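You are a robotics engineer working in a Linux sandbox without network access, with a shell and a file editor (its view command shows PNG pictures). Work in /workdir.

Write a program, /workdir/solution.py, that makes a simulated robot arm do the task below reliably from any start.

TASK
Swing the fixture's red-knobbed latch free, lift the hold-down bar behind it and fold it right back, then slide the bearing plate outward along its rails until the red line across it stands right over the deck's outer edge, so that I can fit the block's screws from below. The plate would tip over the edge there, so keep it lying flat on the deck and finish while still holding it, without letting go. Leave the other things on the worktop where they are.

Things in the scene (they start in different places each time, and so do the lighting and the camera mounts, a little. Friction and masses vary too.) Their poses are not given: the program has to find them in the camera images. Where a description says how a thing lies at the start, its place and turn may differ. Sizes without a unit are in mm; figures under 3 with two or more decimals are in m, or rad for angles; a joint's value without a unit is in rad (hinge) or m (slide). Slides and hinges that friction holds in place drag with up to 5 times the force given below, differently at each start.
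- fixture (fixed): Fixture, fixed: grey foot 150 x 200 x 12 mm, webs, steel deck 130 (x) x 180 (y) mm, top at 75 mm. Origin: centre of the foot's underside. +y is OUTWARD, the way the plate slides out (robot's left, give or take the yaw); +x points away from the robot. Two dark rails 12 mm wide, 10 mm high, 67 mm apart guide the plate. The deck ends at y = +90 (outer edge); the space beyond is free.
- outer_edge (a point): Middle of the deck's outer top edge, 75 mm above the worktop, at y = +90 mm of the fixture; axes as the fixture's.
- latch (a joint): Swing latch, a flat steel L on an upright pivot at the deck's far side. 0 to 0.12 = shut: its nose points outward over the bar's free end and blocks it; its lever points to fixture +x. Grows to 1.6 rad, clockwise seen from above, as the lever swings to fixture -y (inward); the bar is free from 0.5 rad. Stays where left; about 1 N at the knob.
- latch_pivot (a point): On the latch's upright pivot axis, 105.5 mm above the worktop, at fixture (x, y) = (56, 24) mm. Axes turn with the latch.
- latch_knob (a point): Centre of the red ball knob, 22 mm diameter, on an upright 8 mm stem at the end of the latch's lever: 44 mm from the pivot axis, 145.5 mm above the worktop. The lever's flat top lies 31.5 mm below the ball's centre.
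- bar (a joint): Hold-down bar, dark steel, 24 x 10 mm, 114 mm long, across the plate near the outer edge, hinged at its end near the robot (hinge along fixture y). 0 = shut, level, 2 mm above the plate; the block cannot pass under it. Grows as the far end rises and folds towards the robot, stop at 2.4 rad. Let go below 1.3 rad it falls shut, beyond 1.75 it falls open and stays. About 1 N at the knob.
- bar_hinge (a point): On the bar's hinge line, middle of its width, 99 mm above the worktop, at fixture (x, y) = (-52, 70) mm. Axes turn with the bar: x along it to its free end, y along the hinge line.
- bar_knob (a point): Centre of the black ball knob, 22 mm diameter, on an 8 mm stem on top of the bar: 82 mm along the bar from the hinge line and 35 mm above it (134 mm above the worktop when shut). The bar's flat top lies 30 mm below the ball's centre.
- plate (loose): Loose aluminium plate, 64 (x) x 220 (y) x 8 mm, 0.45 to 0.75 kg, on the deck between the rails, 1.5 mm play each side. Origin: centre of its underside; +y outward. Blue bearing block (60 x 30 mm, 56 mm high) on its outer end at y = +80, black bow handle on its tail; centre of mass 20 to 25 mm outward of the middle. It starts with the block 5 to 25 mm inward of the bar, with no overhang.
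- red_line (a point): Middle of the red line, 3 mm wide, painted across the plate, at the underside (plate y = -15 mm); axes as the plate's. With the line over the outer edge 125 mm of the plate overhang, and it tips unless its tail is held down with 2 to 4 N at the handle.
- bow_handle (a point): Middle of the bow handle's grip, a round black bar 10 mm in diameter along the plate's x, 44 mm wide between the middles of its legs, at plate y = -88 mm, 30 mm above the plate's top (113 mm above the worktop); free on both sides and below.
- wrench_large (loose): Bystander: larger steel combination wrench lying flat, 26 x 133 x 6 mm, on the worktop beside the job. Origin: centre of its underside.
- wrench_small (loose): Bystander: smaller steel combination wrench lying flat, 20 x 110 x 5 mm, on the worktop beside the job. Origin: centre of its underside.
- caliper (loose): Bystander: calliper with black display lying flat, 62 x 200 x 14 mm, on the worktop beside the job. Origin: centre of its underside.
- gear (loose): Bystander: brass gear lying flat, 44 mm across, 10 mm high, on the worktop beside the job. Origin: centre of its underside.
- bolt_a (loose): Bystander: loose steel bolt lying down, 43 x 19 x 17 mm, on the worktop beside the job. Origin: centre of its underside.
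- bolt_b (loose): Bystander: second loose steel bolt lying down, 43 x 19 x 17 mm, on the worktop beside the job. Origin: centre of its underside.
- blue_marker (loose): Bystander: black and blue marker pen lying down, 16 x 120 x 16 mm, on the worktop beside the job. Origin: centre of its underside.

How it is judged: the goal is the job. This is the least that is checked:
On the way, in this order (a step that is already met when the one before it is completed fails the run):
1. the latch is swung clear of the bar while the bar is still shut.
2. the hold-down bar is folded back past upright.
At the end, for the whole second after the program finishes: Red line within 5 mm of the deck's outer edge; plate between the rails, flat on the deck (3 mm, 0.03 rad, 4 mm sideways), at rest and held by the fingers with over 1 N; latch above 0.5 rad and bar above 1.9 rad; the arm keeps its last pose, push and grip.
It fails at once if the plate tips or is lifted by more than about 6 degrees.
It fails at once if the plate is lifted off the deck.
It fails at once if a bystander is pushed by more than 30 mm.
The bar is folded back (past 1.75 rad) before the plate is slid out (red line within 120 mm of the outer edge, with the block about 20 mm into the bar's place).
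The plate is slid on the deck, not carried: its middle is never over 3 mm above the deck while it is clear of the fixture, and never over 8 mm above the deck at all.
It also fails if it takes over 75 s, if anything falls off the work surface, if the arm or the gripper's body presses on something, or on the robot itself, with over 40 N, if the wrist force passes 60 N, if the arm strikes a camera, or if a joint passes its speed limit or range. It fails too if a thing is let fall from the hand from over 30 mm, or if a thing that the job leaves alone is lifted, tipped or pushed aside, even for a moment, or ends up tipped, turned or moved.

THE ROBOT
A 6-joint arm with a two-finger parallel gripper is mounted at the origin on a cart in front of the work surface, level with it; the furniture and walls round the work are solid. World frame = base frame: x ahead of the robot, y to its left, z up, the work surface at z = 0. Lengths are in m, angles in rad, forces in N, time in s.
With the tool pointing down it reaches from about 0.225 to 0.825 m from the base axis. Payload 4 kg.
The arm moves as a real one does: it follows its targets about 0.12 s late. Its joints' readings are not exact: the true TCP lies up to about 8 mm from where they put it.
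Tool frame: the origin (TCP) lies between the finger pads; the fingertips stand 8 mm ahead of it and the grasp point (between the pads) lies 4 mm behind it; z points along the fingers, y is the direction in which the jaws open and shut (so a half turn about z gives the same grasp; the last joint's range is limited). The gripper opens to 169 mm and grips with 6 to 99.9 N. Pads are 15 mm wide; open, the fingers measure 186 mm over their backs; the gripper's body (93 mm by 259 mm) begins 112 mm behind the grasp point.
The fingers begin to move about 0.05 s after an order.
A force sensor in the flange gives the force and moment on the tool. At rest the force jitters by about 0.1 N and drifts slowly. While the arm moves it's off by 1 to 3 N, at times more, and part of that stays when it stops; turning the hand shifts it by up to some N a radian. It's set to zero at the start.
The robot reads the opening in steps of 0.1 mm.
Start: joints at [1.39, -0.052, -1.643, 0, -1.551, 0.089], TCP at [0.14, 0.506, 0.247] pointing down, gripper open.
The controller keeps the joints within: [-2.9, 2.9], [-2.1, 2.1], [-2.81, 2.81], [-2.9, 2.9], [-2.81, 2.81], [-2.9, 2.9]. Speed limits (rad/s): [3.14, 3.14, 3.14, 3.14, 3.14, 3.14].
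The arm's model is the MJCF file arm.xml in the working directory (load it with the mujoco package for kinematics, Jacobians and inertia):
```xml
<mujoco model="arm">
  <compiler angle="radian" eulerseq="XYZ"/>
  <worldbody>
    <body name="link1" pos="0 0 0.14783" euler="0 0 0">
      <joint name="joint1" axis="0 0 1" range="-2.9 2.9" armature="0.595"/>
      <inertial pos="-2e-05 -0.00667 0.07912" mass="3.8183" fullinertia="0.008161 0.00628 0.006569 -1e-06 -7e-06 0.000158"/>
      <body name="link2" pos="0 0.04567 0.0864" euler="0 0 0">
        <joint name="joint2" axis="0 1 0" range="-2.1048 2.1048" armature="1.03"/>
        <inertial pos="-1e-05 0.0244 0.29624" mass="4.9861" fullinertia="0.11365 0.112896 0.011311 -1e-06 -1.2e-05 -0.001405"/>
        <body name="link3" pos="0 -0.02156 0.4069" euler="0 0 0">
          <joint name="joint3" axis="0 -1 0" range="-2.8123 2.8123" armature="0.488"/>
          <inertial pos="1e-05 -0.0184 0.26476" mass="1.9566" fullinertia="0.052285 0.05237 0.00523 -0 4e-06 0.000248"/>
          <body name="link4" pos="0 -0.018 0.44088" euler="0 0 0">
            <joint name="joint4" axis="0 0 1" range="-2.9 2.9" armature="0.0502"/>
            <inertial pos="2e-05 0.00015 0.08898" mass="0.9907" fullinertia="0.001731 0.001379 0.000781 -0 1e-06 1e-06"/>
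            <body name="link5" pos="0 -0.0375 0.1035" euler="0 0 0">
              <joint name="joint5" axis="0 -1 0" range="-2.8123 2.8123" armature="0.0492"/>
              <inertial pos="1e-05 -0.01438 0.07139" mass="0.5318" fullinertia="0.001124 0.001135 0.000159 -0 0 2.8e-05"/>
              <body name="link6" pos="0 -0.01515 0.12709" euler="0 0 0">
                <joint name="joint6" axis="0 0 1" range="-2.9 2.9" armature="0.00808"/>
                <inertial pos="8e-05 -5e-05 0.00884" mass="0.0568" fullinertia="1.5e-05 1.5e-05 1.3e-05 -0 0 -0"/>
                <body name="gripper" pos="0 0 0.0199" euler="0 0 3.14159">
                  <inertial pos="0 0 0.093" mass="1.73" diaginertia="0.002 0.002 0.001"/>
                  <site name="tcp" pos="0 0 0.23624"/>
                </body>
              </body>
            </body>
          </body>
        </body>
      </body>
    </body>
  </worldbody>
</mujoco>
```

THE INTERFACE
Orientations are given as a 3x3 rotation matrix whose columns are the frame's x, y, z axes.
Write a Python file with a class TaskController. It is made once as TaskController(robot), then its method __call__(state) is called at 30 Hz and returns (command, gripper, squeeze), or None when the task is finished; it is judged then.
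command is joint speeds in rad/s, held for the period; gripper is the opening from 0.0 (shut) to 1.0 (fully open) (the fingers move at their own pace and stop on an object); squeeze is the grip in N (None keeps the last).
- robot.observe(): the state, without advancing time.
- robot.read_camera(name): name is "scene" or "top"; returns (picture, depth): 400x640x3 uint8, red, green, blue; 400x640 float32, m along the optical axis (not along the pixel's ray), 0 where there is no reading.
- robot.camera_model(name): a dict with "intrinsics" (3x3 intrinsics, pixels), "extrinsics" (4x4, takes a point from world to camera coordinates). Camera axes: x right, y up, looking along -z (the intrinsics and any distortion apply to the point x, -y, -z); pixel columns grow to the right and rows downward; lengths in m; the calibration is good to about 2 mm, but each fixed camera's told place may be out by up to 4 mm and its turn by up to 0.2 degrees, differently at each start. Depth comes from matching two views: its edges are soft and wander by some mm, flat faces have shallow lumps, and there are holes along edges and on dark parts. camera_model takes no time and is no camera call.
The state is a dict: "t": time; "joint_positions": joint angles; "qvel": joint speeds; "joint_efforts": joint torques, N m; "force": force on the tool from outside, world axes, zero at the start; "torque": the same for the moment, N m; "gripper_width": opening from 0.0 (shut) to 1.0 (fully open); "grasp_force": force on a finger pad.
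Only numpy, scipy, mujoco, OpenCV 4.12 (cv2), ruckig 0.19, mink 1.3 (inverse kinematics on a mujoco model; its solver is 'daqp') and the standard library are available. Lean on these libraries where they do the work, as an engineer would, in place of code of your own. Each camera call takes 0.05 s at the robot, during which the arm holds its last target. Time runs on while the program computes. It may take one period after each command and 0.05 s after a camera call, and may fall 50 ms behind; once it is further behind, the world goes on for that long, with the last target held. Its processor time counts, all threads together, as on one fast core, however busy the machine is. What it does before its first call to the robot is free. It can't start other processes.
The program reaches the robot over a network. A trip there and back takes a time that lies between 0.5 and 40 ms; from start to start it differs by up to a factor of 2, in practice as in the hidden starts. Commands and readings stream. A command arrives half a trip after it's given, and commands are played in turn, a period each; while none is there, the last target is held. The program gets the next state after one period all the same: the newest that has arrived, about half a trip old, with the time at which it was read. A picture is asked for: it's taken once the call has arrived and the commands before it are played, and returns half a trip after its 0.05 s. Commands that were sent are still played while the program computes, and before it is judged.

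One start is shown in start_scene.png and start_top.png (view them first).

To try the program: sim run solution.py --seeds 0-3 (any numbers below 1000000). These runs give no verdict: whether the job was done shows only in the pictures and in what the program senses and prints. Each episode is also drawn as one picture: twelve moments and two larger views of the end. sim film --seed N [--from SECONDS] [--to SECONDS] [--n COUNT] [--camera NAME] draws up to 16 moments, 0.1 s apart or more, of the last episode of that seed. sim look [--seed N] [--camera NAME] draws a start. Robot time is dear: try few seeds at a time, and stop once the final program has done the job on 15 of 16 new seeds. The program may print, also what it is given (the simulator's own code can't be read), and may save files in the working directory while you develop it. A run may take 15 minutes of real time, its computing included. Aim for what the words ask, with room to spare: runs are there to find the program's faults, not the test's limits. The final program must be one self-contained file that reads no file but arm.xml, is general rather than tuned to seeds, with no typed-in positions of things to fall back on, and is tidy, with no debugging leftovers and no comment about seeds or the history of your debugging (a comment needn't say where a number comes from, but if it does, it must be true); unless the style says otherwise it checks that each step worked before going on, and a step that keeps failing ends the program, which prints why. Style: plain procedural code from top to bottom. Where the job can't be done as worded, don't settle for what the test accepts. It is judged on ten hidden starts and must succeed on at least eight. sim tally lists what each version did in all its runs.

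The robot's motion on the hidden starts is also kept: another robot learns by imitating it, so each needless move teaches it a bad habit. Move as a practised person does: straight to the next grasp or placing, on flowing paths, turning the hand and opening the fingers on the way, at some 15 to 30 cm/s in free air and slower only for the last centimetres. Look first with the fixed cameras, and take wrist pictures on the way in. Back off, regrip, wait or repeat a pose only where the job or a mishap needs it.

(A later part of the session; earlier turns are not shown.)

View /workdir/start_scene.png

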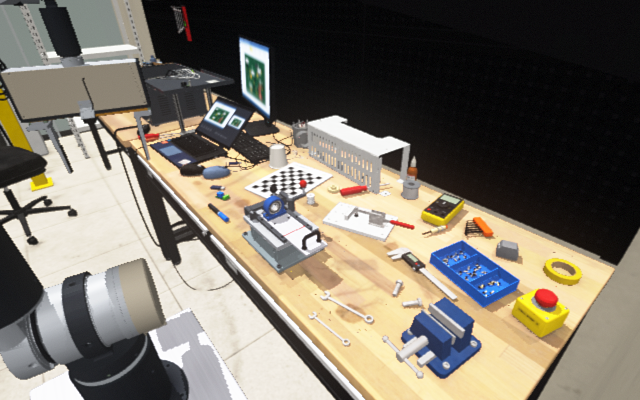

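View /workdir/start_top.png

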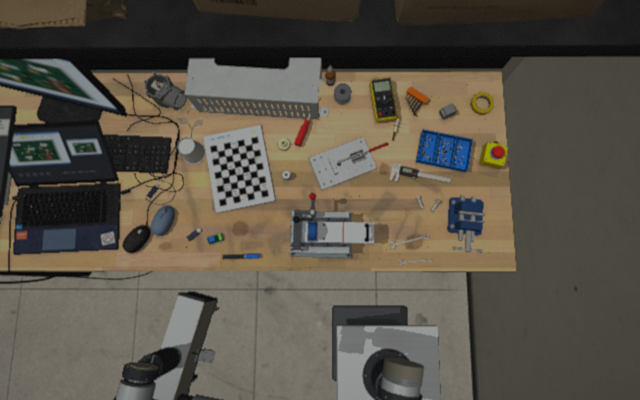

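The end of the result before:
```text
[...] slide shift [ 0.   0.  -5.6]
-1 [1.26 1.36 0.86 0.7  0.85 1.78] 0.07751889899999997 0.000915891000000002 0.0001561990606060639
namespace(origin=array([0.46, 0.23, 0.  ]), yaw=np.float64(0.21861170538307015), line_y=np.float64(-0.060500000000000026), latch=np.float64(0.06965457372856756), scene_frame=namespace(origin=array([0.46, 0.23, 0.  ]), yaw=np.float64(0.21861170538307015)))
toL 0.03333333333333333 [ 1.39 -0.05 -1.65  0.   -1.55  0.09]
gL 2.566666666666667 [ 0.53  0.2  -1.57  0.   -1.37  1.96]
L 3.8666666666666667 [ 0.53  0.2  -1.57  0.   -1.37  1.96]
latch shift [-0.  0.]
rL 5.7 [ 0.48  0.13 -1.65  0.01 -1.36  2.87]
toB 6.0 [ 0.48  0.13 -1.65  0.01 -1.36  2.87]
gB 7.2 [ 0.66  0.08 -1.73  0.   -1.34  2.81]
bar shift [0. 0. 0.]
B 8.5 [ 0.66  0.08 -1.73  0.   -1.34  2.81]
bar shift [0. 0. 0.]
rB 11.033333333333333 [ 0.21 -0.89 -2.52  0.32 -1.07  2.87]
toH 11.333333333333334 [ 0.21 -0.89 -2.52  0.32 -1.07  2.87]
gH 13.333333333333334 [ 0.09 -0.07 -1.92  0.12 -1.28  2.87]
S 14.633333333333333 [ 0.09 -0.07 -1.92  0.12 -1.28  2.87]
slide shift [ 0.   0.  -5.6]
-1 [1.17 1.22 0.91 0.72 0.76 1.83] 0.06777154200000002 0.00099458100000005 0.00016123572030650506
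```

```bash
cd /workdir; mkdir -p logs; cat > dev/wrap.txt <<'E'

import pickle as _pk, os as _os, time as _tm
_Base = TaskController
_mk = make_arm
_ARM = []
def make_arm(*a):
    _ARM.append(_mk(*a)); return _ARM[-1]
class _Rob:
    def __init__(s, r): s.r = r; s.pics = []
    def read_camera(s, n):
        p = s.r.read_camera(n); s.pics.append((n, p, s.r.camera_model(n))); return p
    def camera_model(s, n): return s.r.camera_model(n)
    def observe(s): return s.r.observe()
class TaskController(_Base):
    def __init__(s, robot):
        super().__init__(_Rob(robot)); s.log = []
    def __call__(s, st):
        r = super().__call__(st)
        if _ARM:
            a = _ARM[-1]
            g = s.job; names = []
            while g is not None and getattr(g, 'gi_frame', None) is not None:
                names.append(g.gi_code.co_name); g = g.gi_yieldfrom
            s.log.append(dict(st, ph=getattr(a, 'ph', '/'.join(names[1:-1])), place=a.place.copy(), act=a.actual_place.copy(), hand=a.hand.copy(), F=a.force.copy(), qt=a.target.q.copy(), op=a.opening))
        if r is None:
            for n in ('top', 'scene'): s.robot.read_camera(n)
            k = '%.4f' % s.robot.pics[0][2]['extrinsics'][0, 3]
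            _pk.dump(dict(log=s.log, pics=s.robot.pics), open('/workdir/logs/%s.pkl' % k, 'wb'))
            print('log', k)
        return r
E
cat > dev/go.sh <<'E'
cd /workdir; cat solution.py dev/wrap.txt > dev/run.py; sim run dev/run.py --seeds $1
E
cat > dev/show.py <<'E'
import sys,pickle,numpy as np
np.set_printoptions(precision=1,suppress=True,linewidth=200,floatmode='fixed',sign=' ')
L=pickle.load(open('/workdir/logs/%s.pkl'%sys.argv[1],'rb'))['log']; n=int(sys.argv[2])
t0,t1=(float(sys.argv[3]),float(sys.argv[4])) if len(sys.argv)>3 else (0,99)
for l in L[::n]:
    if t0<=l['t']<=t1: print('%.2f'%l['t'],l['ph'][-22:],l['place']*1e3,'e',(l['act']-l['place'])*1e3,'F',l['F'],'Ft',l['F']@l['hand'],'w %.1f g %.1f'%(l['gripper_width']*169,l['grasp_force']))
E
bash dev/go.sh 0
```

```text
seed 0: ran (17.11 s, 0.07 s of it while the program computed)
  peaks (forces smoothed over 0.04 s; joint_speed as a share of its limit): {'wrist_N': 53.59, 'joint_speed': 0.66}
  printed:
    namespace(origin=array([0.46361114, 0.19741631, 0.        ]), yaw=np.float64(-0.2438007371454381), line_y=np.float64(-0.05500000000000002), latch=0.0, scene_frame=namespace(origin=array([0.46288491, 0.19879501, 0.        ]), yaw=np.float64(-0.2438007371454381)))
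    latch shift [-0.7281002  -4.71332896]
    bar shift [-0.74882252  1.28688368  0.        ]
    bar shift [-1.60980390e+00 -1.48968224e+00  3.49922928e-07]
    Stopped: the hand met a force of 40 N
    log 0.1762
seed 0 drawn, picture: /workdir/pics/film_7_0.png
1 run
```

```bash
cd /workdir; python dev/show.py 0.1762 2 2.2 | cut -c1-170
```

View /workdir/pics/film_7_0.png

```text
Traceback (most recent call last):
  File "/workdir/dev/show.py", line 4, in <module>
    t0,t1=(float(sys.argv[3]),float(sys.argv[4])) if len(sys.argv)>3 else (0,99)
                                    ~~~~~~~~^^^
IndexError: list index out of range
```

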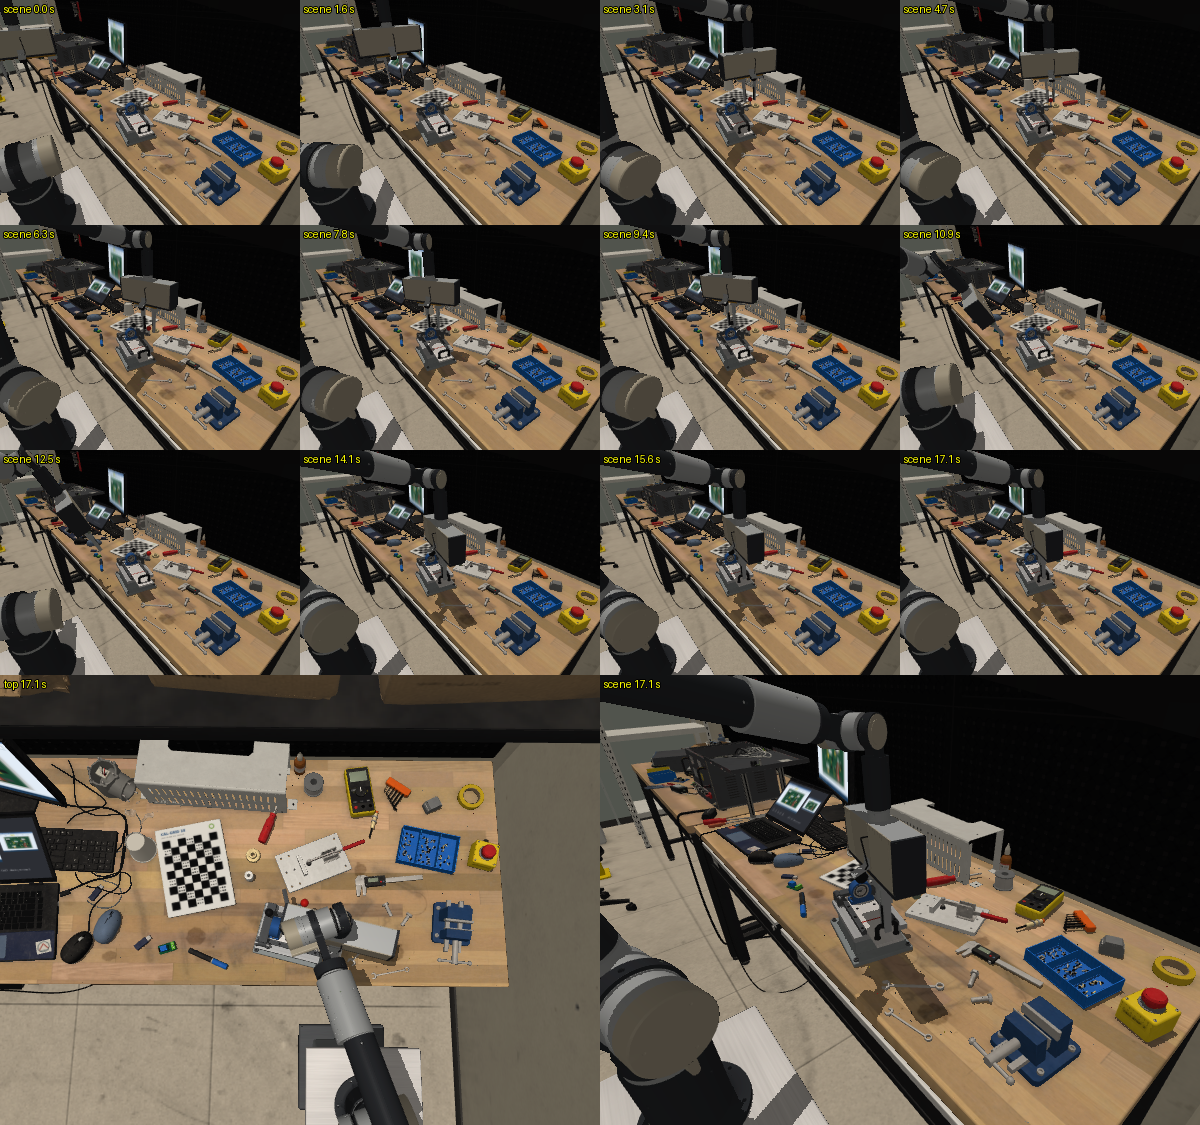

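```bash
cd /workdir; python dev/show.py 0.1762 2 2.2 17| cut -c1-170
```

```text
2.24 toL [ 542.6  213.8  218.8] e [-32.1  20.5  15.5] F [-0.3 -0.2  0.9] Ft [-0.2 -0.2 -0.9] w 47.9 g 0.0
2.31 toL [ 554.2  205.4  207.2] e [-29.3  18.4  21.3] F [-0.3  0.9  1.6] Ft [ 0.8 -0.5 -1.6] w 47.9 g 0.0
2.38 toL [ 561.8  199.9  192.7] e [-23.0  13.3  27.9] F [-0.8  0.3  1.4] Ft [ 0.1 -0.8 -1.4] w 47.9 g 0.0
2.44 toL [ 565.1  197.5  177.9] e [-14.6   6.7  31.7] F [-0.1 -0.1 -1.1] Ft [-0.1 -0.0  1.1] w 47.9 g 0.0
2.51 toL [ 566.2  196.8  165.6] e [-6.5  2.1 32.0] F [ 0.6 -1.2  0.6] Ft [-1.0  0.9 -0.6] w 47.9 g 0.0
2.58 toL [ 566.4  196.6  156.3] e [-2.0 -0.9 28.0] F [ 0.5 -0.8  0.1] Ft [-0.6  0.7 -0.1] w 47.9 g 0.0
2.64 toL [ 566.4  196.6  150.1] e [-0.2 -2.5 21.9] F [ 0.3 -0.2 -1.0] Ft [-0.1  0.3  1.0] w 47.9 g 0.0
2.71 toL [ 566.4  196.6  146.9] e [ 0.6 -2.9 15.4] F [-0.1  0.2 -1.3] Ft [ 0.1 -0.2  1.3] w 47.9 g 0.0
2.77 toL [ 566.4  196.6  145.7] e [ 0.9 -2.7  9.5] F [-0.1  0.3 -1.6] Ft [ 0.3 -0.1  1.6] w 47.9 g 0.0
2.84 toL [ 566.4  196.6  145.5] e [ 1.0 -2.7  5.4] F [-0.1 -0.1 -0.7] Ft [-0.1 -0.1  0.7] w 47.9 g 0.0
2.91 gL [ 566.4  196.6  145.5] e [ 1.3 -2.6  3.4] F [ 0.1 -0.5 -0.2] Ft [-0.5  0.2  0.2] w 47.9 g 0.0
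2.98 gL [ 566.4  196.6  145.5] e [ 1.4 -2.3  2.6] F [-0.3 -0.0  0.1] Ft [-0.1 -0.3 -0.1] w 47.9 g 0.0
3.04 gL [ 566.4  196.6  145.5] e [ 1.4 -2.0  2.2] F [-0.0  0.2 -0.2] Ft [ 0.2 -0.1  0.2] w 47.9 g 0.0
3.11 gL [ 566.4  196.6  145.5] e [ 1.4 -1.7  2.0] F [ 0.5  0.5 -0.2] Ft [ 0.6  0.3  0.2] w 42.5 g 0.0
3.17 gL [ 566.4  196.6  145.5] e [ 1.3 -1.5  1.9] F [ 0.0 -0.1 -0.5] Ft [-0.1  0.1  0.5] w 28.5 g 0.0
3.24 gL [ 566.7  196.5  145.5] e [ 2.4 -1.9  2.1] F [ 2.0 -1.2  4.2] Ft [-0.6  2.2 -4.2] w 21.0 g 12.0
3.31 gL [ 566.7  196.5  145.5] e [ 2.4 -1.9  2.1] F [ 1.5 -1.4  5.5] Ft [-1.0  1.8 -5.5] w 21.0 g 12.0
3.38 gL [ 566.8  196.5  145.5] e [ 2.4 -1.9  2.1] F [ 1.3 -1.5  5.7] Ft [-1.1  1.7 -5.7] w 21.0 g 12.0
3.44 gL [ 566.8  196.5  145.5] e [ 2.4 -1.9  2.1] F [ 1.6 -1.3  5.8] Ft [-0.9  1.9 -5.8] w 21.0 g 12.0
3.51 gL [ 566.8  196.5  145.5] e [ 2.4 -1.9  2.1] F [ 1.5 -1.4  5.6] Ft [-1.0  1.8 -5.6] w 21.0 g 12.0
3.58 gL [ 566.8  196.5  145.5] e [ 2.4 -1.9  2.1] F [ 1.4 -1.4  5.7] Ft [-1.1  1.7 -5.7] w 21.0 g 12.0
3.64 gL [ 566.8  196.5  145.5] e [ 2.3 -1.9  2.1] F [ 1.5 -1.6  5.8] Ft [-1.2  1.9 -5.8] w 21.0 g 12.0
3.71 gL [ 566.8  196.5  145.5] e [ 2.3 -1.9  2.1] F [ 1.4 -1.5  5.6] Ft [-1.1  1.7 -5.6] w 21.0 g 12.0
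3.77 gL [ 566.8  196.5  145.5] e [ 2.3 -1.9  2.1] F [ 1.4 -1.4  5.8] Ft [-1.0  1.7 -5.8] w 21.0 g 12.0
3.84 gL [ 566.8  196.5  145.5] e [ 2.3 -1.9  2.1] F [ 1.3 -1.6  5.7] Ft [-1.3  1.6 -5.7] w 21.0 g 12.0
3.91 gL [ 566.8  196.5  145.5] e [ 2.3 -1.9  2.1] F [ 1.6 -1.2  5.6] Ft [-0.8  1.9 -5.6] w 21.0 g 12.0
3.98 gL [ 566.8  196.5  145.5] e [ 2.3 -1.9  2.1] F [ 1.7 -1.6  6.0] Ft [-1.1  2.0 -6.0] w 21.0 g 12.0
4.04 gL [ 566.9  196.5  145.5] e [ 2.3 -1.9  2.1] F [ 1.7 -1.3  5.9] Ft [-0.8  1.9 -5.9] w 21.0 g 12.0
4.11 gL [ 566.9  196.5  145.5] e [ 2.3 -1.9  2.1] F [ 1.4 -1.2  5.9] Ft [-0.9  1.7 -5.9] w 21.0 g 12.0
4.17 L [ 566.9  196.5  145.5] e [ 2.3 -1.9  2.1] F [ 1.4 -1.3  5.9] Ft [-0.9  1.6 -5.9] w 21.0 g 12.0
4.24 L [ 566.8  196.3  145.5] e [ 2.3 -1.7  2.1] F [ 1.3 -1.4  6.2] Ft [-1.1  1.6 -6.2] w 21.0 g 12.0
4.31 L [ 566.7  195.6  145.5] e [ 2.5 -1.0  2.1] F [ 1.6 -1.5  5.5] Ft [-1.0  1.9 -5.5] w 21.0 g 12.0
4.38 L [ 566.2  194.1  145.5] e [ 2.9  0.5  2.1] F [ 1.6 -1.2  5.8] Ft [-0.7  1.9 -5.8] w 21.0 g 12.0
4.44 L [ 565.4  191.6  145.5] e [ 3.8  2.9  2.1] F [ 2.2 -1.4  5.9] Ft [-0.5  2.6 -5.9] w 21.0 g 12.0
4.51 L [ 564.1  188.4  145.5] e [ 4.8  4.9  2.0] F [ 2.6 -1.2  6.3] Ft [ 0.0  2.8 -6.3] w 21.0 g 12.0
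4.58 L [ 562.4  185.0  145.5] e [ 5.8  6.0  2.1] F [ 3.3 -0.5  6.0] Ft [ 1.2  3.2 -6.0] w 21.0 g 12.0
4.64 L [ 560.4  181.7  145.5] e [ 6.8  6.3  2.1] F [ 4.6 -1.1  6.2] Ft [ 1.7  4.4 -6.2] w 21.0 g 12.0
4.71 L [ 558.1  178.5  145.5] e [ 7.6  6.2  2.1] F [ 4.5 -1.6  6.7] Ft [ 1.6  4.5 -6.7] w 21.0 g 12.0
4.78 L [ 555.5  175.5  145.5] e [ 8.3  5.8  2.1] F [ 4.7 -2.2  6.4] Ft [ 1.8  4.9 -6.4] w 21.0 g 12.0
4.84 L [ 552.7  172.8  145.5] e [ 8.8  5.2  2.1] F [ 5.6 -1.8  6.4] Ft [ 3.2  5.0 -6.4] w 21.0 g 12.0
4.91 L [ 549.7  170.3  145.5] e [ 9.4  4.7  2.1] F [ 6.9 -2.5  6.0] Ft [ 4.3  6.0 -6.0] w 21.0 g 12.0
4.97 L [ 546.5  168.1  145.5] e [ 9.8  4.0  2.1] F [ 6.7 -3.2  5.8] Ft [ 4.3  6.1 -5.8] w 21.0 g 12.0
5.04 L [ 543.3  166.2  145.5] e [ 10.0   3.3   2.1] F [ 6.8 -3.9  5.9] Ft [ 4.6  6.4 -5.9] w 21.0 g 12.0
5.11 L [ 540.6  164.9  145.5] e [ 9.5  2.4  2.1] F [ 6.4 -4.0  5.7] Ft [ 4.6  6.0 -5.7] w 21.0 g 12.0
5.17 L [ 538.7  164.0  145.5] e [ 8.3  1.5  2.1] F [ 6.9 -5.3  5.7] Ft [ 5.0  7.1 -5.7] w 21.0 g 12.0
5.24 L [ 537.7  163.4  145.5] e [ 6.6  0.7  2.1] F [ 7.7 -5.2  5.9] Ft [ 5.9  7.1 -5.9] w 21.0 g 12.0
5.31 L [ 537.4  163.1  145.5] e [ 4.9  0.2  2.1] F [ 8.0 -5.4  5.2] Ft [ 6.2  7.4 -5.2] w 21.0 g 12.0
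5.38 L [ 537.4  162.9  145.5] e [ 3.6 -0.1  2.1] F [ 7.7 -4.8  6.3] Ft [ 6.1  6.7 -6.3] w 21.0 g 12.0
5.44 L [ 537.4  162.7  145.5] e [ 2.9 -0.1  2.1] F [ 7.4 -5.4  6.7] Ft [ 5.6  7.2 -6.7] w 21.0 g 12.0
5.51 L [ 537.5  162.5  145.5] e [ 2.6  0.0  2.1] F [ 7.7 -5.4  6.6] Ft [ 6.0  7.3 -6.6] w 21.0 g 12.0
5.58 L [ 537.6  162.2  145.5] e [ 2.4  0.2  2.1] F [ 7.9 -5.2  6.2] Ft [ 6.2  7.2 -6.2] w 21.0 g 12.0
5.64 L [ 537.6  162.0  145.5] e [ 2.3  0.4  2.1] F [ 7.8 -5.2  6.6] Ft [ 6.0  7.1 -6.6] w 21.0 g 12.0
5.71 L [ 537.7  161.8  145.5] e [ 2.2  0.6  2.0] F [ 7.9 -5.4  6.9] Ft [ 6.1  7.3 -6.9] w 21.0 g 12.0
5.78 L [ 537.8  161.6  145.5] e [ 2.2  0.8  2.0] F [ 7.6 -4.6  7.2] Ft [ 6.1  6.5 -7.2] w 21.0 g 12.0
5.84 L [ 537.8  161.4  145.5] e [ 2.1  0.9  2.0] F [ 7.6 -4.0  6.7] Ft [ 6.3  5.9 -6.7] w 21.0 g 12.0
5.91 L [ 537.8  161.3  145.5] e [ 2.1  1.1  2.0] F [ 7.2 -3.4  6.6] Ft [ 6.0  5.2 -6.6] w 21.0 g 12.0
5.97 L [ 537.9  161.1  145.5] e [ 2.0  1.2  2.0] F [ 7.2 -3.6  6.9] Ft [ 6.0  5.4 -6.9] w 21.0 g 12.0
6.04 L [ 537.9  161.0  145.5] e [ 2.0  1.4  2.0] F [ 7.4 -3.8  6.8] Ft [ 6.1  5.6 -6.8] w 21.0 g 12.0
6.11 rL [ 537.9  161.0  145.5] e [ 2.0  1.4  2.0] F [ 7.2 -3.8  7.0] Ft [ 5.9  5.6 -7.0] w 21.0 g 12.0
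6.17 rL [ 537.9  161.0  145.5] e [ 1.0  1.5  1.0] F [ 5.4 -4.0 -1.1] Ft [ 4.1  5.3  1.1] w 26.6 g 0.0
6.24 rL [ 537.9  161.0  145.5] e [-0.2  1.2  0.4] F [ 5.1 -4.0 -0.8] Ft [ 3.8  5.2  0.8] w 40.0 g 0.0
6.31 rL [ 537.9  161.0  145.5] e [-0.9  1.0  0.2] F [ 5.1 -4.2 -0.7] Ft [ 3.7  5.4  0.7] w 46.0 g 0.0
6.38 toB [ 537.9  161.0  145.5] e [-0.8  0.8  0.1] F [ 5.9 -3.9 -0.8] Ft [ 4.6  5.3  0.8] w 47.6 g 0.0
6.44 toB [ 537.9  161.0  146.0] e [-0.6  0.3 -0.4] F [ 5.3 -4.0 -0.5] Ft [ 4.0  5.3  0.5] w 47.8 g 0.0
6.51 toB [ 537.9  161.0  148.0] e [-0.2 -0.1 -2.3] F [ 4.9 -4.4 -0.4] Ft [ 3.5  5.6  0.4] w 47.9 g 0.0
6.58 toB [ 537.8  161.4  152.3] e [ 0.3 -0.8 -6.2] F [ 5.1 -4.2 -0.7] Ft [ 3.8  5.4  0.7] w 47.9 g 0.0
6.64 toB [ 537.4  162.8  159.4] e [  0.1  -2.7 -12.2] F [ 5.3 -4.3 -1.6] Ft [ 3.9  5.7  1.6] w 47.9 g 0.0
6.71 toB [ 536.1  166.7  168.8] e [  0.3  -7.2 -17.7] F [ 5.4 -4.2 -2.0] Ft [ 3.9  5.6  2.0] w 47.9 g 0.0
6.78 toB [ 533.6  174.6  178.8] e [  2.5 -15.4 -20.6] F [ 5.4 -8.4 -1.6] Ft [ 2.4  9.7  1.6] w 47.9 g 0.0
6.84 toB [ 529.7  187.2  186.9] e [  6.2 -23.8 -19.2] F [ 5.9 -6.1 -0.8] Ft [ 3.5  7.8  0.8] w 47.9 g 0.0
6.91 toB [ 524.7  202.9  190.4] e [  9.5 -31.3 -12.7] F [ 5.0 -5.5  0.3] Ft [ 2.5  7.0 -0.3] w 47.9 g 0.0
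6.97 toB [ 519.6  219.4  188.2] e [ 11.7 -35.4  -2.4] F [ 5.6 -5.0  1.5] Ft [ 2.9  7.0 -1.5] w 47.9 g 0.0
7.04 toB [ 515.1  233.7  180.7] e [ 12.1 -34.8   9.5] F [ 5.2 -4.4  1.4] Ft [ 2.5  6.3 -1.4] w 47.9 g 0.0
7.11 toB [ 511.9  243.9  169.5] e [ 10.7 -29.2  20.6] F [ 4.6 -3.2  0.9] Ft [ 2.5  5.0 -0.9] w 47.9 g 0.0
7.17 toB [ 510.1  249.6  157.9] e [  7.7 -19.1  28.1] F [ 1.6  2.0  2.1] Ft [ 2.4 -0.9 -2.1] w 47.9 g 0.0
7.24 toB [ 509.3  252.2  148.0] e [  6.7 -10.1  28.9] F [ 7.0  0.1 -0.5] Ft [ 6.1  3.4  0.5] w 47.9 g 0.0
7.31 toB [ 509.0  253.1  140.8] e [ 4.3 -4.6 24.6] F [ 4.5 -1.5 -0.4] Ft [ 3.1  3.6  0.4] w 47.9 g 0.0
7.38 toB [ 508.9  253.4  136.5] e [ 2.5 -1.9 17.9] F [ 4.9 -2.0 -1.1] Ft [ 3.2  4.2  1.1] w 47.9 g 0.0
7.44 toB [ 508.9  253.4  134.5] e [ 1.5 -0.8 11.4] F [ 3.9 -2.0 -1.6] Ft [ 2.4  3.7  1.6] w 47.9 g 0.0
7.51 toB [ 508.9  253.4  134.0] e [ 1.1 -0.6  6.3] F [ 4.2 -2.1 -1.3] Ft [ 2.6  3.9  1.3] w 47.9 g 0.0
7.58 gB [ 508.9  253.4  134.0] e [ 1.0 -0.6  3.4] F [ 4.6 -2.5 -1.0] Ft [ 2.7  4.5  1.0] w 47.9 g 0.0
7.64 gB [ 508.9  253.4  134.0] e [ 1.1 -0.6  2.2] F [ 4.7 -2.5 -0.5] Ft [ 2.8  4.6  0.5] w 47.9 g 0.0
7.71 gB [ 508.9  253.3  134.0] e [ 1.2 -0.6  1.9] F [ 4.5 -2.6 -0.2] Ft [ 2.5  4.5  0.2] w 47.9 g 0.0
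7.78 gB [ 508.9  253.3  134.0] e [ 1.2 -0.6  1.8] F [ 0.2  0.1  0.0] Ft [ 0.2 -0.0 -0.0] w 47.1 g 0.0
7.84 gB [ 508.9  253.3  134.0] e [ 1.2 -0.7  1.7] F [ 0.3 -0.0  0.1] Ft [ 0.3  0.2 -0.1] w 36.0 g 0.0
7.91 gB [ 508.8  253.6  134.0] e [ 0.7 -0.0  1.5] F [-10.5  12.3   1.6] Ft [ -2.8 -15.9  -1.6] w 21.1 g 16.5
7.97 gB [ 508.7  253.7  134.0] e [ 0.8  0.1  1.5] F [-1.8  2.2  1.1] Ft [-0.4 -2.8 -1.1] w 21.0 g 12.0
8.04 gB [ 508.7  253.7  134.0] e [ 0.8  0.0  1.5] F [-1.8  2.6  1.2] Ft [-0.3 -3.1 -1.2] w 21.0 g 12.0
8.11 gB [ 508.7  253.8  134.0] e [ 0.8 -0.0  1.5] F [-1.5  2.5  0.9] Ft [ 0.0 -2.9 -0.9] w 21.0 g 12.0
8.18 gB [ 508.6  253.8  134.0] e [ 0.9 -0.1  1.5] F [-1.6  3.1  1.7] Ft [ 0.1 -3.5 -1.7] w 21.0 g 12.0
8.24 gB [ 508.6  253.9  134.0] e [ 0.9 -0.2  1.5] F [-2.1  3.2  2.2] Ft [-0.2 -3.8 -2.2] w 21.0 g 12.0
8.31 gB [ 508.6  254.0  134.0] e [ 1.0 -0.3  1.5] F [-2.2  3.2  2.3] Ft [-0.3 -3.9 -2.3] w 21.0 g 12.0
8.38 gB [ 508.5  254.1  134.0] e [ 1.0 -0.4  1.5] F [-2.0  3.5  1.9] Ft [ 0.0 -4.0 -1.9] w 21.0 g 12.0
8.44 gB [ 508.4  254.2  134.0] e [ 1.1 -0.5  1.5] F [-2.6  3.7  2.7] Ft [-0.4 -4.5 -2.7] w 21.0 g 12.0
8.51 gB [ 508.4  254.3  134.0] e [ 1.1 -0.6  1.5] F [-2.2  3.7  2.7] Ft [-0.1 -4.3 -2.7] w 21.0 g 12.0
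8.57 gB [ 508.3  254.3  134.0] e [ 1.2 -0.6  1.5] F [-2.3  3.4  3.0] Ft [-0.3 -4.1 -3.0] w 21.0 g 12.0
8.64 gB [ 508.3  254.4  134.0] e [ 1.2 -0.7  1.5] F [-2.4  3.5  3.1] Ft [-0.3 -4.2 -3.1] w 21.0 g 12.0
8.71 gB [ 508.2  254.5  134.0] e [ 1.3 -0.8  1.5] F [-1.9  3.3  3.2] Ft [ 0.0 -3.8 -3.2] w 21.0 g 12.0
8.78 gB [ 508.2  254.6  134.0] e [ 1.3 -0.9  1.5] F [-1.4  3.4  3.2] Ft [ 0.5 -3.6 -3.2] w 21.0 g 12.0
8.84 gB [ 508.1  254.7  134.0] e [ 1.4 -1.0  1.5] F [-1.6  3.3  3.5] Ft [ 0.3 -3.7 -3.5] w 21.0 g 12.0
8.91 B [ 508.1  254.8  134.1] e [ 1.4 -1.0  1.4] F [-1.6  3.1  3.6] Ft [ 0.2 -3.4 -3.6] w 21.0 g 12.0
8.97 B [ 507.8  254.9  134.6] e [ 1.7 -1.1  0.8] F [-1.2  2.7  3.5] Ft [ 0.3 -2.9 -3.5] w 21.0 g 12.0
9.04 B [ 507.1  255.1  136.1] e [ 2.4 -1.3 -0.6] F [-1.2  2.8  3.5] Ft [ 0.4 -3.0 -3.5] w 21.0 g 12.0
9.11 B [ 505.8  255.4  138.9] e [ 3.7 -1.7 -3.4] F [-1.1  1.7  3.1] Ft [-0.1 -2.0 -3.1] w 21.0 g 12.0
9.18 B [ 503.7  256.0  143.0] e [ 5.6 -2.2 -7.1] F [ 2.5  2.0 -1.5] Ft [ 3.2 -0.4  1.5] w 21.0 g 12.0
9.24 B [ 500.6  256.7  148.2] e [  7.8  -2.8 -10.4] F [ 5.0  3.0 -2.2] Ft [ 5.8 -0.1  2.2] w 21.0 g 12.0
9.31 B [ 496.2  257.8  154.4] e [ 10.1  -3.7 -13.1] F [ 5.8  2.0 -1.7] Ft [ 6.1  1.0  1.7] w 21.0 g 12.0
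9.38 B [ 490.5  259.2  161.2] e [ 12.6  -4.9 -15.1] F [ 4.6  3.0 -1.8] Ft [ 5.4 -0.8  1.8] w 21.0 g 12.0
9.44 B [ 483.6  261.0  167.7] e [ 14.9  -5.9 -15.6] F [ 2.7  2.1 -2.0] Ft [ 3.2 -1.1  2.0] w 20.9 g 12.0
9.51 B [ 475.8  262.9  173.6] e [ 16.7  -6.4 -14.7] F [ 1.3  0.1 -3.1] Ft [ 1.2  0.2  3.1] w 20.7 g 12.0
9.57 B [ 467.4  265.0  178.6] e [ 18.1  -6.7 -13.3] F [ 0.7  0.8 -4.7] Ft [ 0.7 -0.7  4.7] w 20.5 g 11.9
9.64 B [ 458.6  267.2  182.6] e [ 19.2  -6.6 -11.7] F [ 1.7 -0.0 -5.1] Ft [ 1.7 -0.1  5.1] w 20.0 g 11.8
9.71 B [ 449.3  269.5  185.5] e [19.9 -6.3 -9.8] F [-0.1  1.9 -7.4] Ft [-0.4 -1.9  7.4] w 19.1 g 11.5
9.78 B [ 439.9  271.9  187.4] e [20.6 -5.8 -7.8] F [ 0.7  2.6 -8.1] Ft [ 0.0 -2.7  8.1] w 16.6 g 10.4
9.84 B [ 430.2  274.2  188.1] e [21.5 -7.0 -4.8] F [ 1.3 -4.4  1.2] Ft [ 2.3  4.0 -1.2] w 5.3 g 0.0
9.91 B [ 420.5  276.5  187.8] e [23.1 -9.5 -1.4] F [ 2.6 -6.4  0.4] Ft [ 4.1  5.6 -0.1] w 1.2 g 0.0
9.97 B [ 410.9  278.8  186.3] e [23.0 -9.2  1.3] F [ 1.2 -4.9  0.4] Ft [ 2.4  4.4 -0.1] w 0.5 g 0.0
10.04 B [ 401.6  281.0  183.8] e [22.8 -9.1  4.0] F [ 2.0 -4.7  0.8] Ft [ 3.2  4.1 -0.3] w 0.5 g 0.0
10.11 B [ 392.5  283.1  180.2] e [21.7 -9.5  6.5] F [ 2.0 -5.1  1.1] Ft [ 3.4  4.5 -0.5] w 0.5 g 0.0
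10.18 B [ 384.0  285.1  175.5] e [20.5 -9.6  8.9] F [ 1.5 -5.0  1.5] Ft [ 2.9  4.5 -0.8] w 0.5 g 0.0
10.24 B [ 375.9  287.0  170.0] e [19.5 -9.3 11.3] F [ 0.5 -4.5  2.6] Ft [ 2.3  4.2 -2.0] w 0.5 g 0.0
10.31 B [ 368.6  288.7  163.6] e [18.1 -8.6 13.4] F [ 1.1 -6.2  2.1] Ft [ 3.2  5.8 -1.1] w 0.5 g 0.0
10.38 B [ 362.3  290.1  156.7] e [15.6 -7.1 14.9] F [-1.4 -2.9  2.1] Ft [ 0.2  3.2 -2.2] w 0.5 g 0.0
10.44 B [ 357.3  291.2  150.1] e [13.3 -6.5 15.4] F [-0.0 -4.1  2.8] Ft [ 2.0  4.0 -2.2] w 0.5 g 0.0
10.51 B [ 353.6  292.0  144.3] e [10.7 -5.7 14.7] F [ 0.2 -5.3  2.8] Ft [ 2.5  5.1 -2.0] w 0.5 g 0.0
10.57 B [ 351.1  292.5  139.6] e [ 8.1 -4.9 12.9] F [-0.3 -5.2  2.8] Ft [ 2.1  5.1 -2.1] w 0.5 g 0.0
10.64 B [ 349.4  292.8  136.1] e [ 5.9 -4.2 10.6] F [ 0.3 -6.1  2.3] Ft [ 2.6  5.8 -1.3] w 0.5 g 0.0
10.71 B [ 348.5  292.8  134.0] e [ 4.1 -3.7  7.9] F [ 0.2 -5.4  2.9] Ft [ 2.6  5.2 -1.9] w 0.5 g 0.0
10.78 B [ 348.0  292.8  133.0] e [ 2.8 -2.9  5.3] F [ 0.1 -5.3  2.7] Ft [ 2.4  5.1 -1.8] w 0.5 g 0.0
10.84 B [ 347.9  292.7  132.8] e [ 2.1 -1.9  3.5] F [ 0.7 -5.1  2.6] Ft [ 2.8  4.8 -1.5] w 0.5 g 0.0
10.91 B [ 347.9  292.6  132.7] e [ 1.7 -1.2  2.4] F [ 1.3 -5.1  2.8] Ft [ 3.4  4.7 -1.4] w 0.5 g 0.0
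10.97 B [ 347.8  292.4  132.7] e [ 1.6 -0.7  2.1] F [ 0.9 -5.6  2.9] Ft [ 3.3  5.2 -1.6] w 0.5 g 0.0
11.04 B [ 347.8  292.3  132.7] e [ 1.6 -0.4  2.0] F [ 0.8 -5.2  2.9] Ft [ 3.1  4.8 -1.8] w 0.5 g 0.0
11.11 B [ 347.8  292.2  132.7] e [ 1.6 -0.2  2.0] F [ 0.5 -5.2  2.8] Ft [ 2.8  4.9 -1.7] w 0.5 g 0.0
11.18 B [ 347.7  292.0  132.7] e [ 1.6  0.0  2.1] F [ 0.5 -5.5  2.6] Ft [ 2.8  5.2 -1.6] w 0.5 g 0.0
11.24 B [ 347.7  291.9  132.7] e [ 1.6  0.1  2.1] F [ 0.9 -5.3  2.5] Ft [ 3.0  4.9 -1.3] w 0.5 g 0.0
11.31 B [ 347.7  291.8  132.7] e [ 1.5  0.2  2.0] F [ 0.6 -5.3  2.6] Ft [ 2.8  5.0 -1.5] w 0.5 g 0.0
11.38 B [ 347.6  291.6  132.7] e [ 1.5  0.3  2.0] F [ 0.6 -5.6  2.5] Ft [ 2.8  5.3 -1.5] w 0.5 g 0.0
11.44 rB [ 347.6  291.6  132.7] e [ 1.5  0.2  2.0] F [ 0.7 -5.4  2.6] Ft [ 2.9  5.1 -1.5] w 0.5 g 0.0
11.51 rB [ 347.6  291.6  132.7] e [ 1.5  0.1  2.0] F [ 0.8 -5.2  2.6] Ft [ 2.9  4.8 -1.4] w 5.9 g 0.0
11.57 rB [ 347.6  291.6  132.7] e [ 1.4  0.1  2.0] F [ 0.6 -5.3  2.9] Ft [ 3.0  4.9 -1.8] w 19.9 g 0.0
11.64 rB [ 347.6  291.6  132.7] e [ 1.4  0.1  2.0] F [ 0.4 -5.3  3.0] Ft [ 2.8  5.1 -2.0] w 36.0 g 0.0
11.71 toH [ 347.6  291.6  132.8] e [ 1.4  0.1  2.0] F [ 0.7 -5.1  3.0] Ft [ 3.0  4.8 -1.9] w 45.1 g 0.0
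11.78 toH [ 347.4  291.7  133.3] e [ 1.6  0.0  1.5] F [ 1.0 -5.1  3.0] Ft [ 3.3  4.7 -1.7] w 46.3 g 0.0
11.84 toH [ 346.5  291.9  135.1] e [ 2.5 -0.2 -0.3] F [ 0.7 -5.5  2.7] Ft [ 2.9  5.1 -1.5] w 41.7 g 0.0
11.91 toH [ 344.6  292.4  139.3] e [ 4.3 -0.4 -4.2] F [ 1.0 -5.2  2.9] Ft [ 3.3  4.8 -1.6] w 40.4 g 0.0
11.97 toH [ 341.4  293.1  146.2] e [  7.2  -1.2 -10.1] F [ 2.1 -3.6  1.0] Ft [ 3.0  2.9  0.4] w 40.1 g 0.0
12.04 toH [ 337.0  293.9  155.9] e [  9.1  -3.8 -16.5] F [ 1.1 -5.3  1.2] Ft [ 2.6  4.9 -0.0] w 40.1 g 0.0
12.11 toH [ 331.7  294.3  168.6] e [ 11.2  -3.6 -22.5] F [ 1.6 -5.3  1.4] Ft [ 3.2  4.8 -0.1] w 40.0 g 0.0
12.18 toH [ 326.5  292.4  184.0] e [ 12.4  -0.1 -28.1] F [ 1.3 -5.4  1.0] Ft [ 2.7  4.9  0.2] w 40.0 g 0.0
12.24 toH [ 323.9  285.1  200.0] e [ 10.2   8.5 -31.8] F [ 1.3 -3.7  1.4] Ft [ 2.5  3.2 -0.4] w 40.0 g 0.0
12.31 toH [ 326.4  271.4  212.0] e [  2.4  21.0 -29.3] F [-3.9 -1.0  2.7] Ft [-2.0  1.9 -3.9] w 40.0 g 0.0
12.38 toH [ 332.1  255.3  219.0] e [ -5.2  30.7 -21.4] F [-1.6 -2.4  2.9] Ft [ 0.4  2.7 -3.0] w 40.0 g 0.0
12.44 toH [ 339.3  238.6  222.7] e [-10.9  36.0 -13.1] F [-1.8 -2.6  4.6] Ft [ 0.8  3.0 -4.7] w 40.0 g 0.0
12.51 toH [ 347.1  221.9  224.5] e [-14.3  37.7  -6.8] F [-0.7 -2.3  3.2] Ft [ 1.1  2.4 -3.0] w 40.0 g 0.0
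12.57 toH [ 355.4  205.3  224.8] e [-16.6  37.1  -2.4] F [-0.0 -3.8  3.4] Ft [ 2.0  3.7 -2.9] w 40.0 g 0.0
12.64 toH [ 363.9  188.8  223.9] e [-17.8  36.9   0.8] F [-0.1 -4.1  3.4] Ft [ 1.8  4.0 -3.0] w 40.0 g 0.0
12.71 toH [ 372.5  172.5  221.9] e [-18.6  36.2   3.4] F [ 0.7 -5.0  2.5] Ft [ 2.5  4.7 -2.0] w 40.0 g 0.0
12.78 toH [ 381.2  156.4  219.0] e [-18.9  35.8   6.2] F [ 0.3 -4.9  1.8] Ft [ 1.8  4.6 -1.5] w 40.0 g 0.0
12.84 toH [ 389.9  140.5  214.9] e [-18.9  35.4   8.8] F [-0.0 -4.7  2.4] Ft [ 1.5  4.6 -2.2] w 40.0 g 0.0
12.91 toH [ 398.5  125.0  209.6] e [-18.8  34.6  11.5] F [ 0.8 -5.0  1.5] Ft [ 2.2  4.6 -1.3] w 40.0 g 0.0
12.97 toH [ 406.9  110.0  202.6] e [-18.2  33.0  14.6] F [ 1.7 -5.0  2.1] Ft [ 3.0  4.4 -1.8] w 40.0 g 0.0
13.04 toH [ 414.8   95.9  193.6] e [-17.4  31.1  18.5] F [ 1.6 -5.2  2.2] Ft [ 2.9  4.7 -2.1] w 40.0 g 0.0
13.11 toH [ 421.9   83.5  181.9] e [-16.0  28.5  23.5] F [ 1.5 -4.8  1.3] Ft [ 2.7  4.3 -1.3] w 40.0 g 0.0
13.18 toH [ 427.1   74.3  167.4] e [-13.3  23.5  29.1] F [ 2.3 -5.4  2.0] Ft [ 3.5  4.7 -2.0] w 40.0 g 0.0
13.24 toH [ 430.0   69.3  152.2] e [-9.8 15.8 32.8] F [ 1.7 -6.3  0.8] Ft [ 3.2  5.7 -0.8] w 40.0 g 0.0
13.31 toH [ 431.1   67.4  138.6] e [-4.9  8.7 33.4] F [ 1.9 -6.6  0.3] Ft [ 3.5  6.0 -0.3] w 40.0 g 0.0
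13.38 toH [ 431.5   66.8  127.9] e [  0.2   4.0  30.9] F [ 3.0 -5.4 -0.3] Ft [ 4.2  4.5  0.3] w 40.0 g 0.0
13.44 toH [ 431.5   66.7  120.3] e [  1.6   1.2  25.5] F [ 1.0 -5.1 -0.4] Ft [ 2.2  4.7  0.4] w 40.0 g 0.0
13.51 toH [ 431.5   66.7  115.7] e [ 2.1 -0.0 19.2] F [ 1.3 -5.0 -0.8] Ft [ 2.5  4.6  0.8] w 40.0 g 0.0
13.57 toH [ 431.5   66.7  113.6] e [ 2.0 -0.4 12.8] F [ 1.5 -5.7 -1.3] Ft [ 2.8  5.1  1.3] w 40.0 g 0.0
13.64 toH [ 431.5   66.7  113.0] e [ 1.7 -0.5  7.7] F [ 0.9 -5.6 -1.4] Ft [ 2.2  5.2  1.4] w 40.0 g 0.0
13.71 gH [ 431.5   66.7  113.0] e [ 1.5 -0.6  4.5] F [ 1.1 -5.3 -0.5] Ft [ 2.4  4.9  0.5] w 40.0 g 0.0
13.78 gH [ 431.5   66.7  113.0] e [ 1.4 -0.6  3.1] F [ 1.2 -5.1 -0.1] Ft [ 2.4  4.7  0.1] w 40.0 g 0.0
13.84 gH [ 431.5   66.6  113.0] e [ 1.4 -0.6  2.5] F [ 1.2 -5.2 -0.0] Ft [ 2.4  4.8  0.0] w 40.0 g 0.0
13.91 gH [ 431.5   66.6  113.0] e [ 1.3 -0.7  2.1] F [-0.1  0.2  0.6] Ft [-0.2 -0.2 -0.6] w 39.1 g 0.0
13.97 gH [ 431.5   66.6  113.0] e [ 1.2 -0.8  1.9] F [-0.6  0.2  0.7] Ft [-0.6 -0.0 -0.7] w 28.0 g 0.0
14.04 gH [ 431.5   66.6  113.0] e [ 1.1 -0.8  1.7] F [-1.1 -2.3  1.0] Ft [-0.5  2.5 -1.0] w 12.7 g 3.2
14.11 gH [ 431.5   66.6  113.0] e [ 1.2 -0.3  1.7] F [-0.2  0.6  1.7] Ft [-0.4 -0.5 -1.7] w 8.9 g 40.0
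14.18 gH [ 431.5   66.6  113.0] e [ 1.2 -0.3  1.7] F [-0.3  0.5  1.6] Ft [-0.4 -0.4 -1.6] w 8.9 g 40.0
14.24 gH [ 431.5   66.6  113.0] e [ 1.2 -0.3  1.7] F [-0.1  0.4  2.1] Ft [-0.2 -0.3 -2.1] w 8.9 g 40.0
14.31 gH [ 431.5   66.6  113.0] e [ 1.2 -0.3  1.7] F [-0.2  0.2  2.6] Ft [-0.2 -0.1 -2.6] w 8.9 g 40.0
14.38 gH [ 431.5   66.6  113.0] e [ 1.2 -0.3  1.7] F [-0.4  0.4  3.2] Ft [-0.4 -0.3 -3.2] w 8.9 g 40.0
14.44 gH [ 431.5   66.6  113.0] e [ 1.2 -0.3  1.7] F [-0.2  0.3  3.3] Ft [-0.2 -0.3 -3.3] w 8.9 g 40.0
14.51 gH [ 431.5   66.6  113.0] e [ 1.2 -0.3  1.7] F [-0.2  0.6  3.8] Ft [-0.4 -0.5 -3.8] w 8.9 g 40.0
14.57 gH [ 431.5   66.6  113.0] e [ 1.2 -0.3  1.7] F [-0.1  0.3  4.7] Ft [-0.2 -0.3 -4.7] w 8.9 g 40.0
14.64 gH [ 431.5   66.6  113.0] e [ 1.2 -0.3  1.7] F [-0.6  1.1  4.6] Ft [-0.8 -0.9 -4.6] w 8.9 g 40.0
14.71 gH [ 431.5   66.6  113.0] e [ 1.2 -0.3  1.7] F [-0.4  1.7  5.3] Ft [-0.8 -1.5 -5.3] w 8.9 g 40.0
14.78 gH [ 431.5   66.6  113.0] e [ 1.2 -0.3  1.7] F [-0.4  1.8  5.3] Ft [-0.8 -1.6 -5.3] w 8.9 g 40.0
14.84 gH [ 431.5   66.6  113.0] e [ 1.2 -0.3  1.7] F [-0.7  1.6  5.4] Ft [-1.0 -1.4 -5.4] w 8.9 g 40.0
14.91 gH [ 431.5   66.6  113.0] e [ 1.2 -0.3  1.6] F [-0.7  2.1  5.4] Ft [-1.2 -1.8 -5.4] w 8.9 g 40.0
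14.97 gH [ 431.5   66.6  113.0] e [ 1.2 -0.3  1.7] F [-0.5  1.9  5.4] Ft [-1.0 -1.7 -5.4] w 8.9 g 40.0
15.04 S [ 431.5   66.7  113.0] e [ 1.1 -0.4  1.7] F [-0.8  1.9  5.2] Ft [-1.2 -1.7 -5.2] w 8.9 g 40.0
15.11 S [ 431.6   67.1  113.0] e [ 1.0 -0.8  1.6] F [-0.3  2.0  5.0] Ft [-0.8 -1.9 -5.0] w 8.9 g 40.0
15.18 S [ 431.9   68.2  113.0] e [ 0.8 -1.9  1.6] F [-0.7  1.8  6.5] Ft [-1.1 -1.6 -6.5] w 8.9 g 40.0
15.24 S [ 432.4   70.3  113.0] e [ 0.2 -4.1  1.5] F [ 0.2 -0.1  8.5] Ft [ 0.2  0.0 -8.5] w 8.9 g 40.0
15.31 S [ 433.2   73.5  113.0] e [-0.6 -7.5  1.2] F [-0.3 -0.3 10.3] Ft [ -0.2   0.4 -10.3] w 8.9 g 40.0
15.38 S [ 434.3   77.7  113.0] e [ -1.7 -11.8   1.1] F [ 0.3 -2.2 11.1] Ft [  0.8   2.0 -11.1] w 8.9 g 40.0
15.44 S [ 435.6   83.0  113.0] e [ -2.9 -16.7   1.3] F [-3.5 -7.8 14.9] Ft [ -1.5   8.4 -14.9] w 8.9 g 40.0
15.51 S [ 437.1   89.0  113.0] e [ -4.1 -21.9   1.5] F [ -4.8 -15.2  16.4] Ft [ -1.0  15.9 -16.4] w 8.9 g 40.0
15.57 S [ 438.7   95.3  113.0] e [ -4.5 -24.4   1.6] F [ -3.3 -13.9  15.7] Ft [  0.2  14.3 -15.7] w 8.9 g 40.0
15.64 S [ 440.3  101.7  113.0] e [ -4.9 -25.5   1.6] F [ -1.7 -11.2  13.8] Ft [  1.1  11.2 -13.8] w 8.9 g 40.0
15.71 S [ 441.1  104.9  113.0] e [ -5.7 -28.4   1.5] F [ -9.0 -33.1  19.8] Ft [ -0.7  34.3 -19.8] w 8.9 g 40.0
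```

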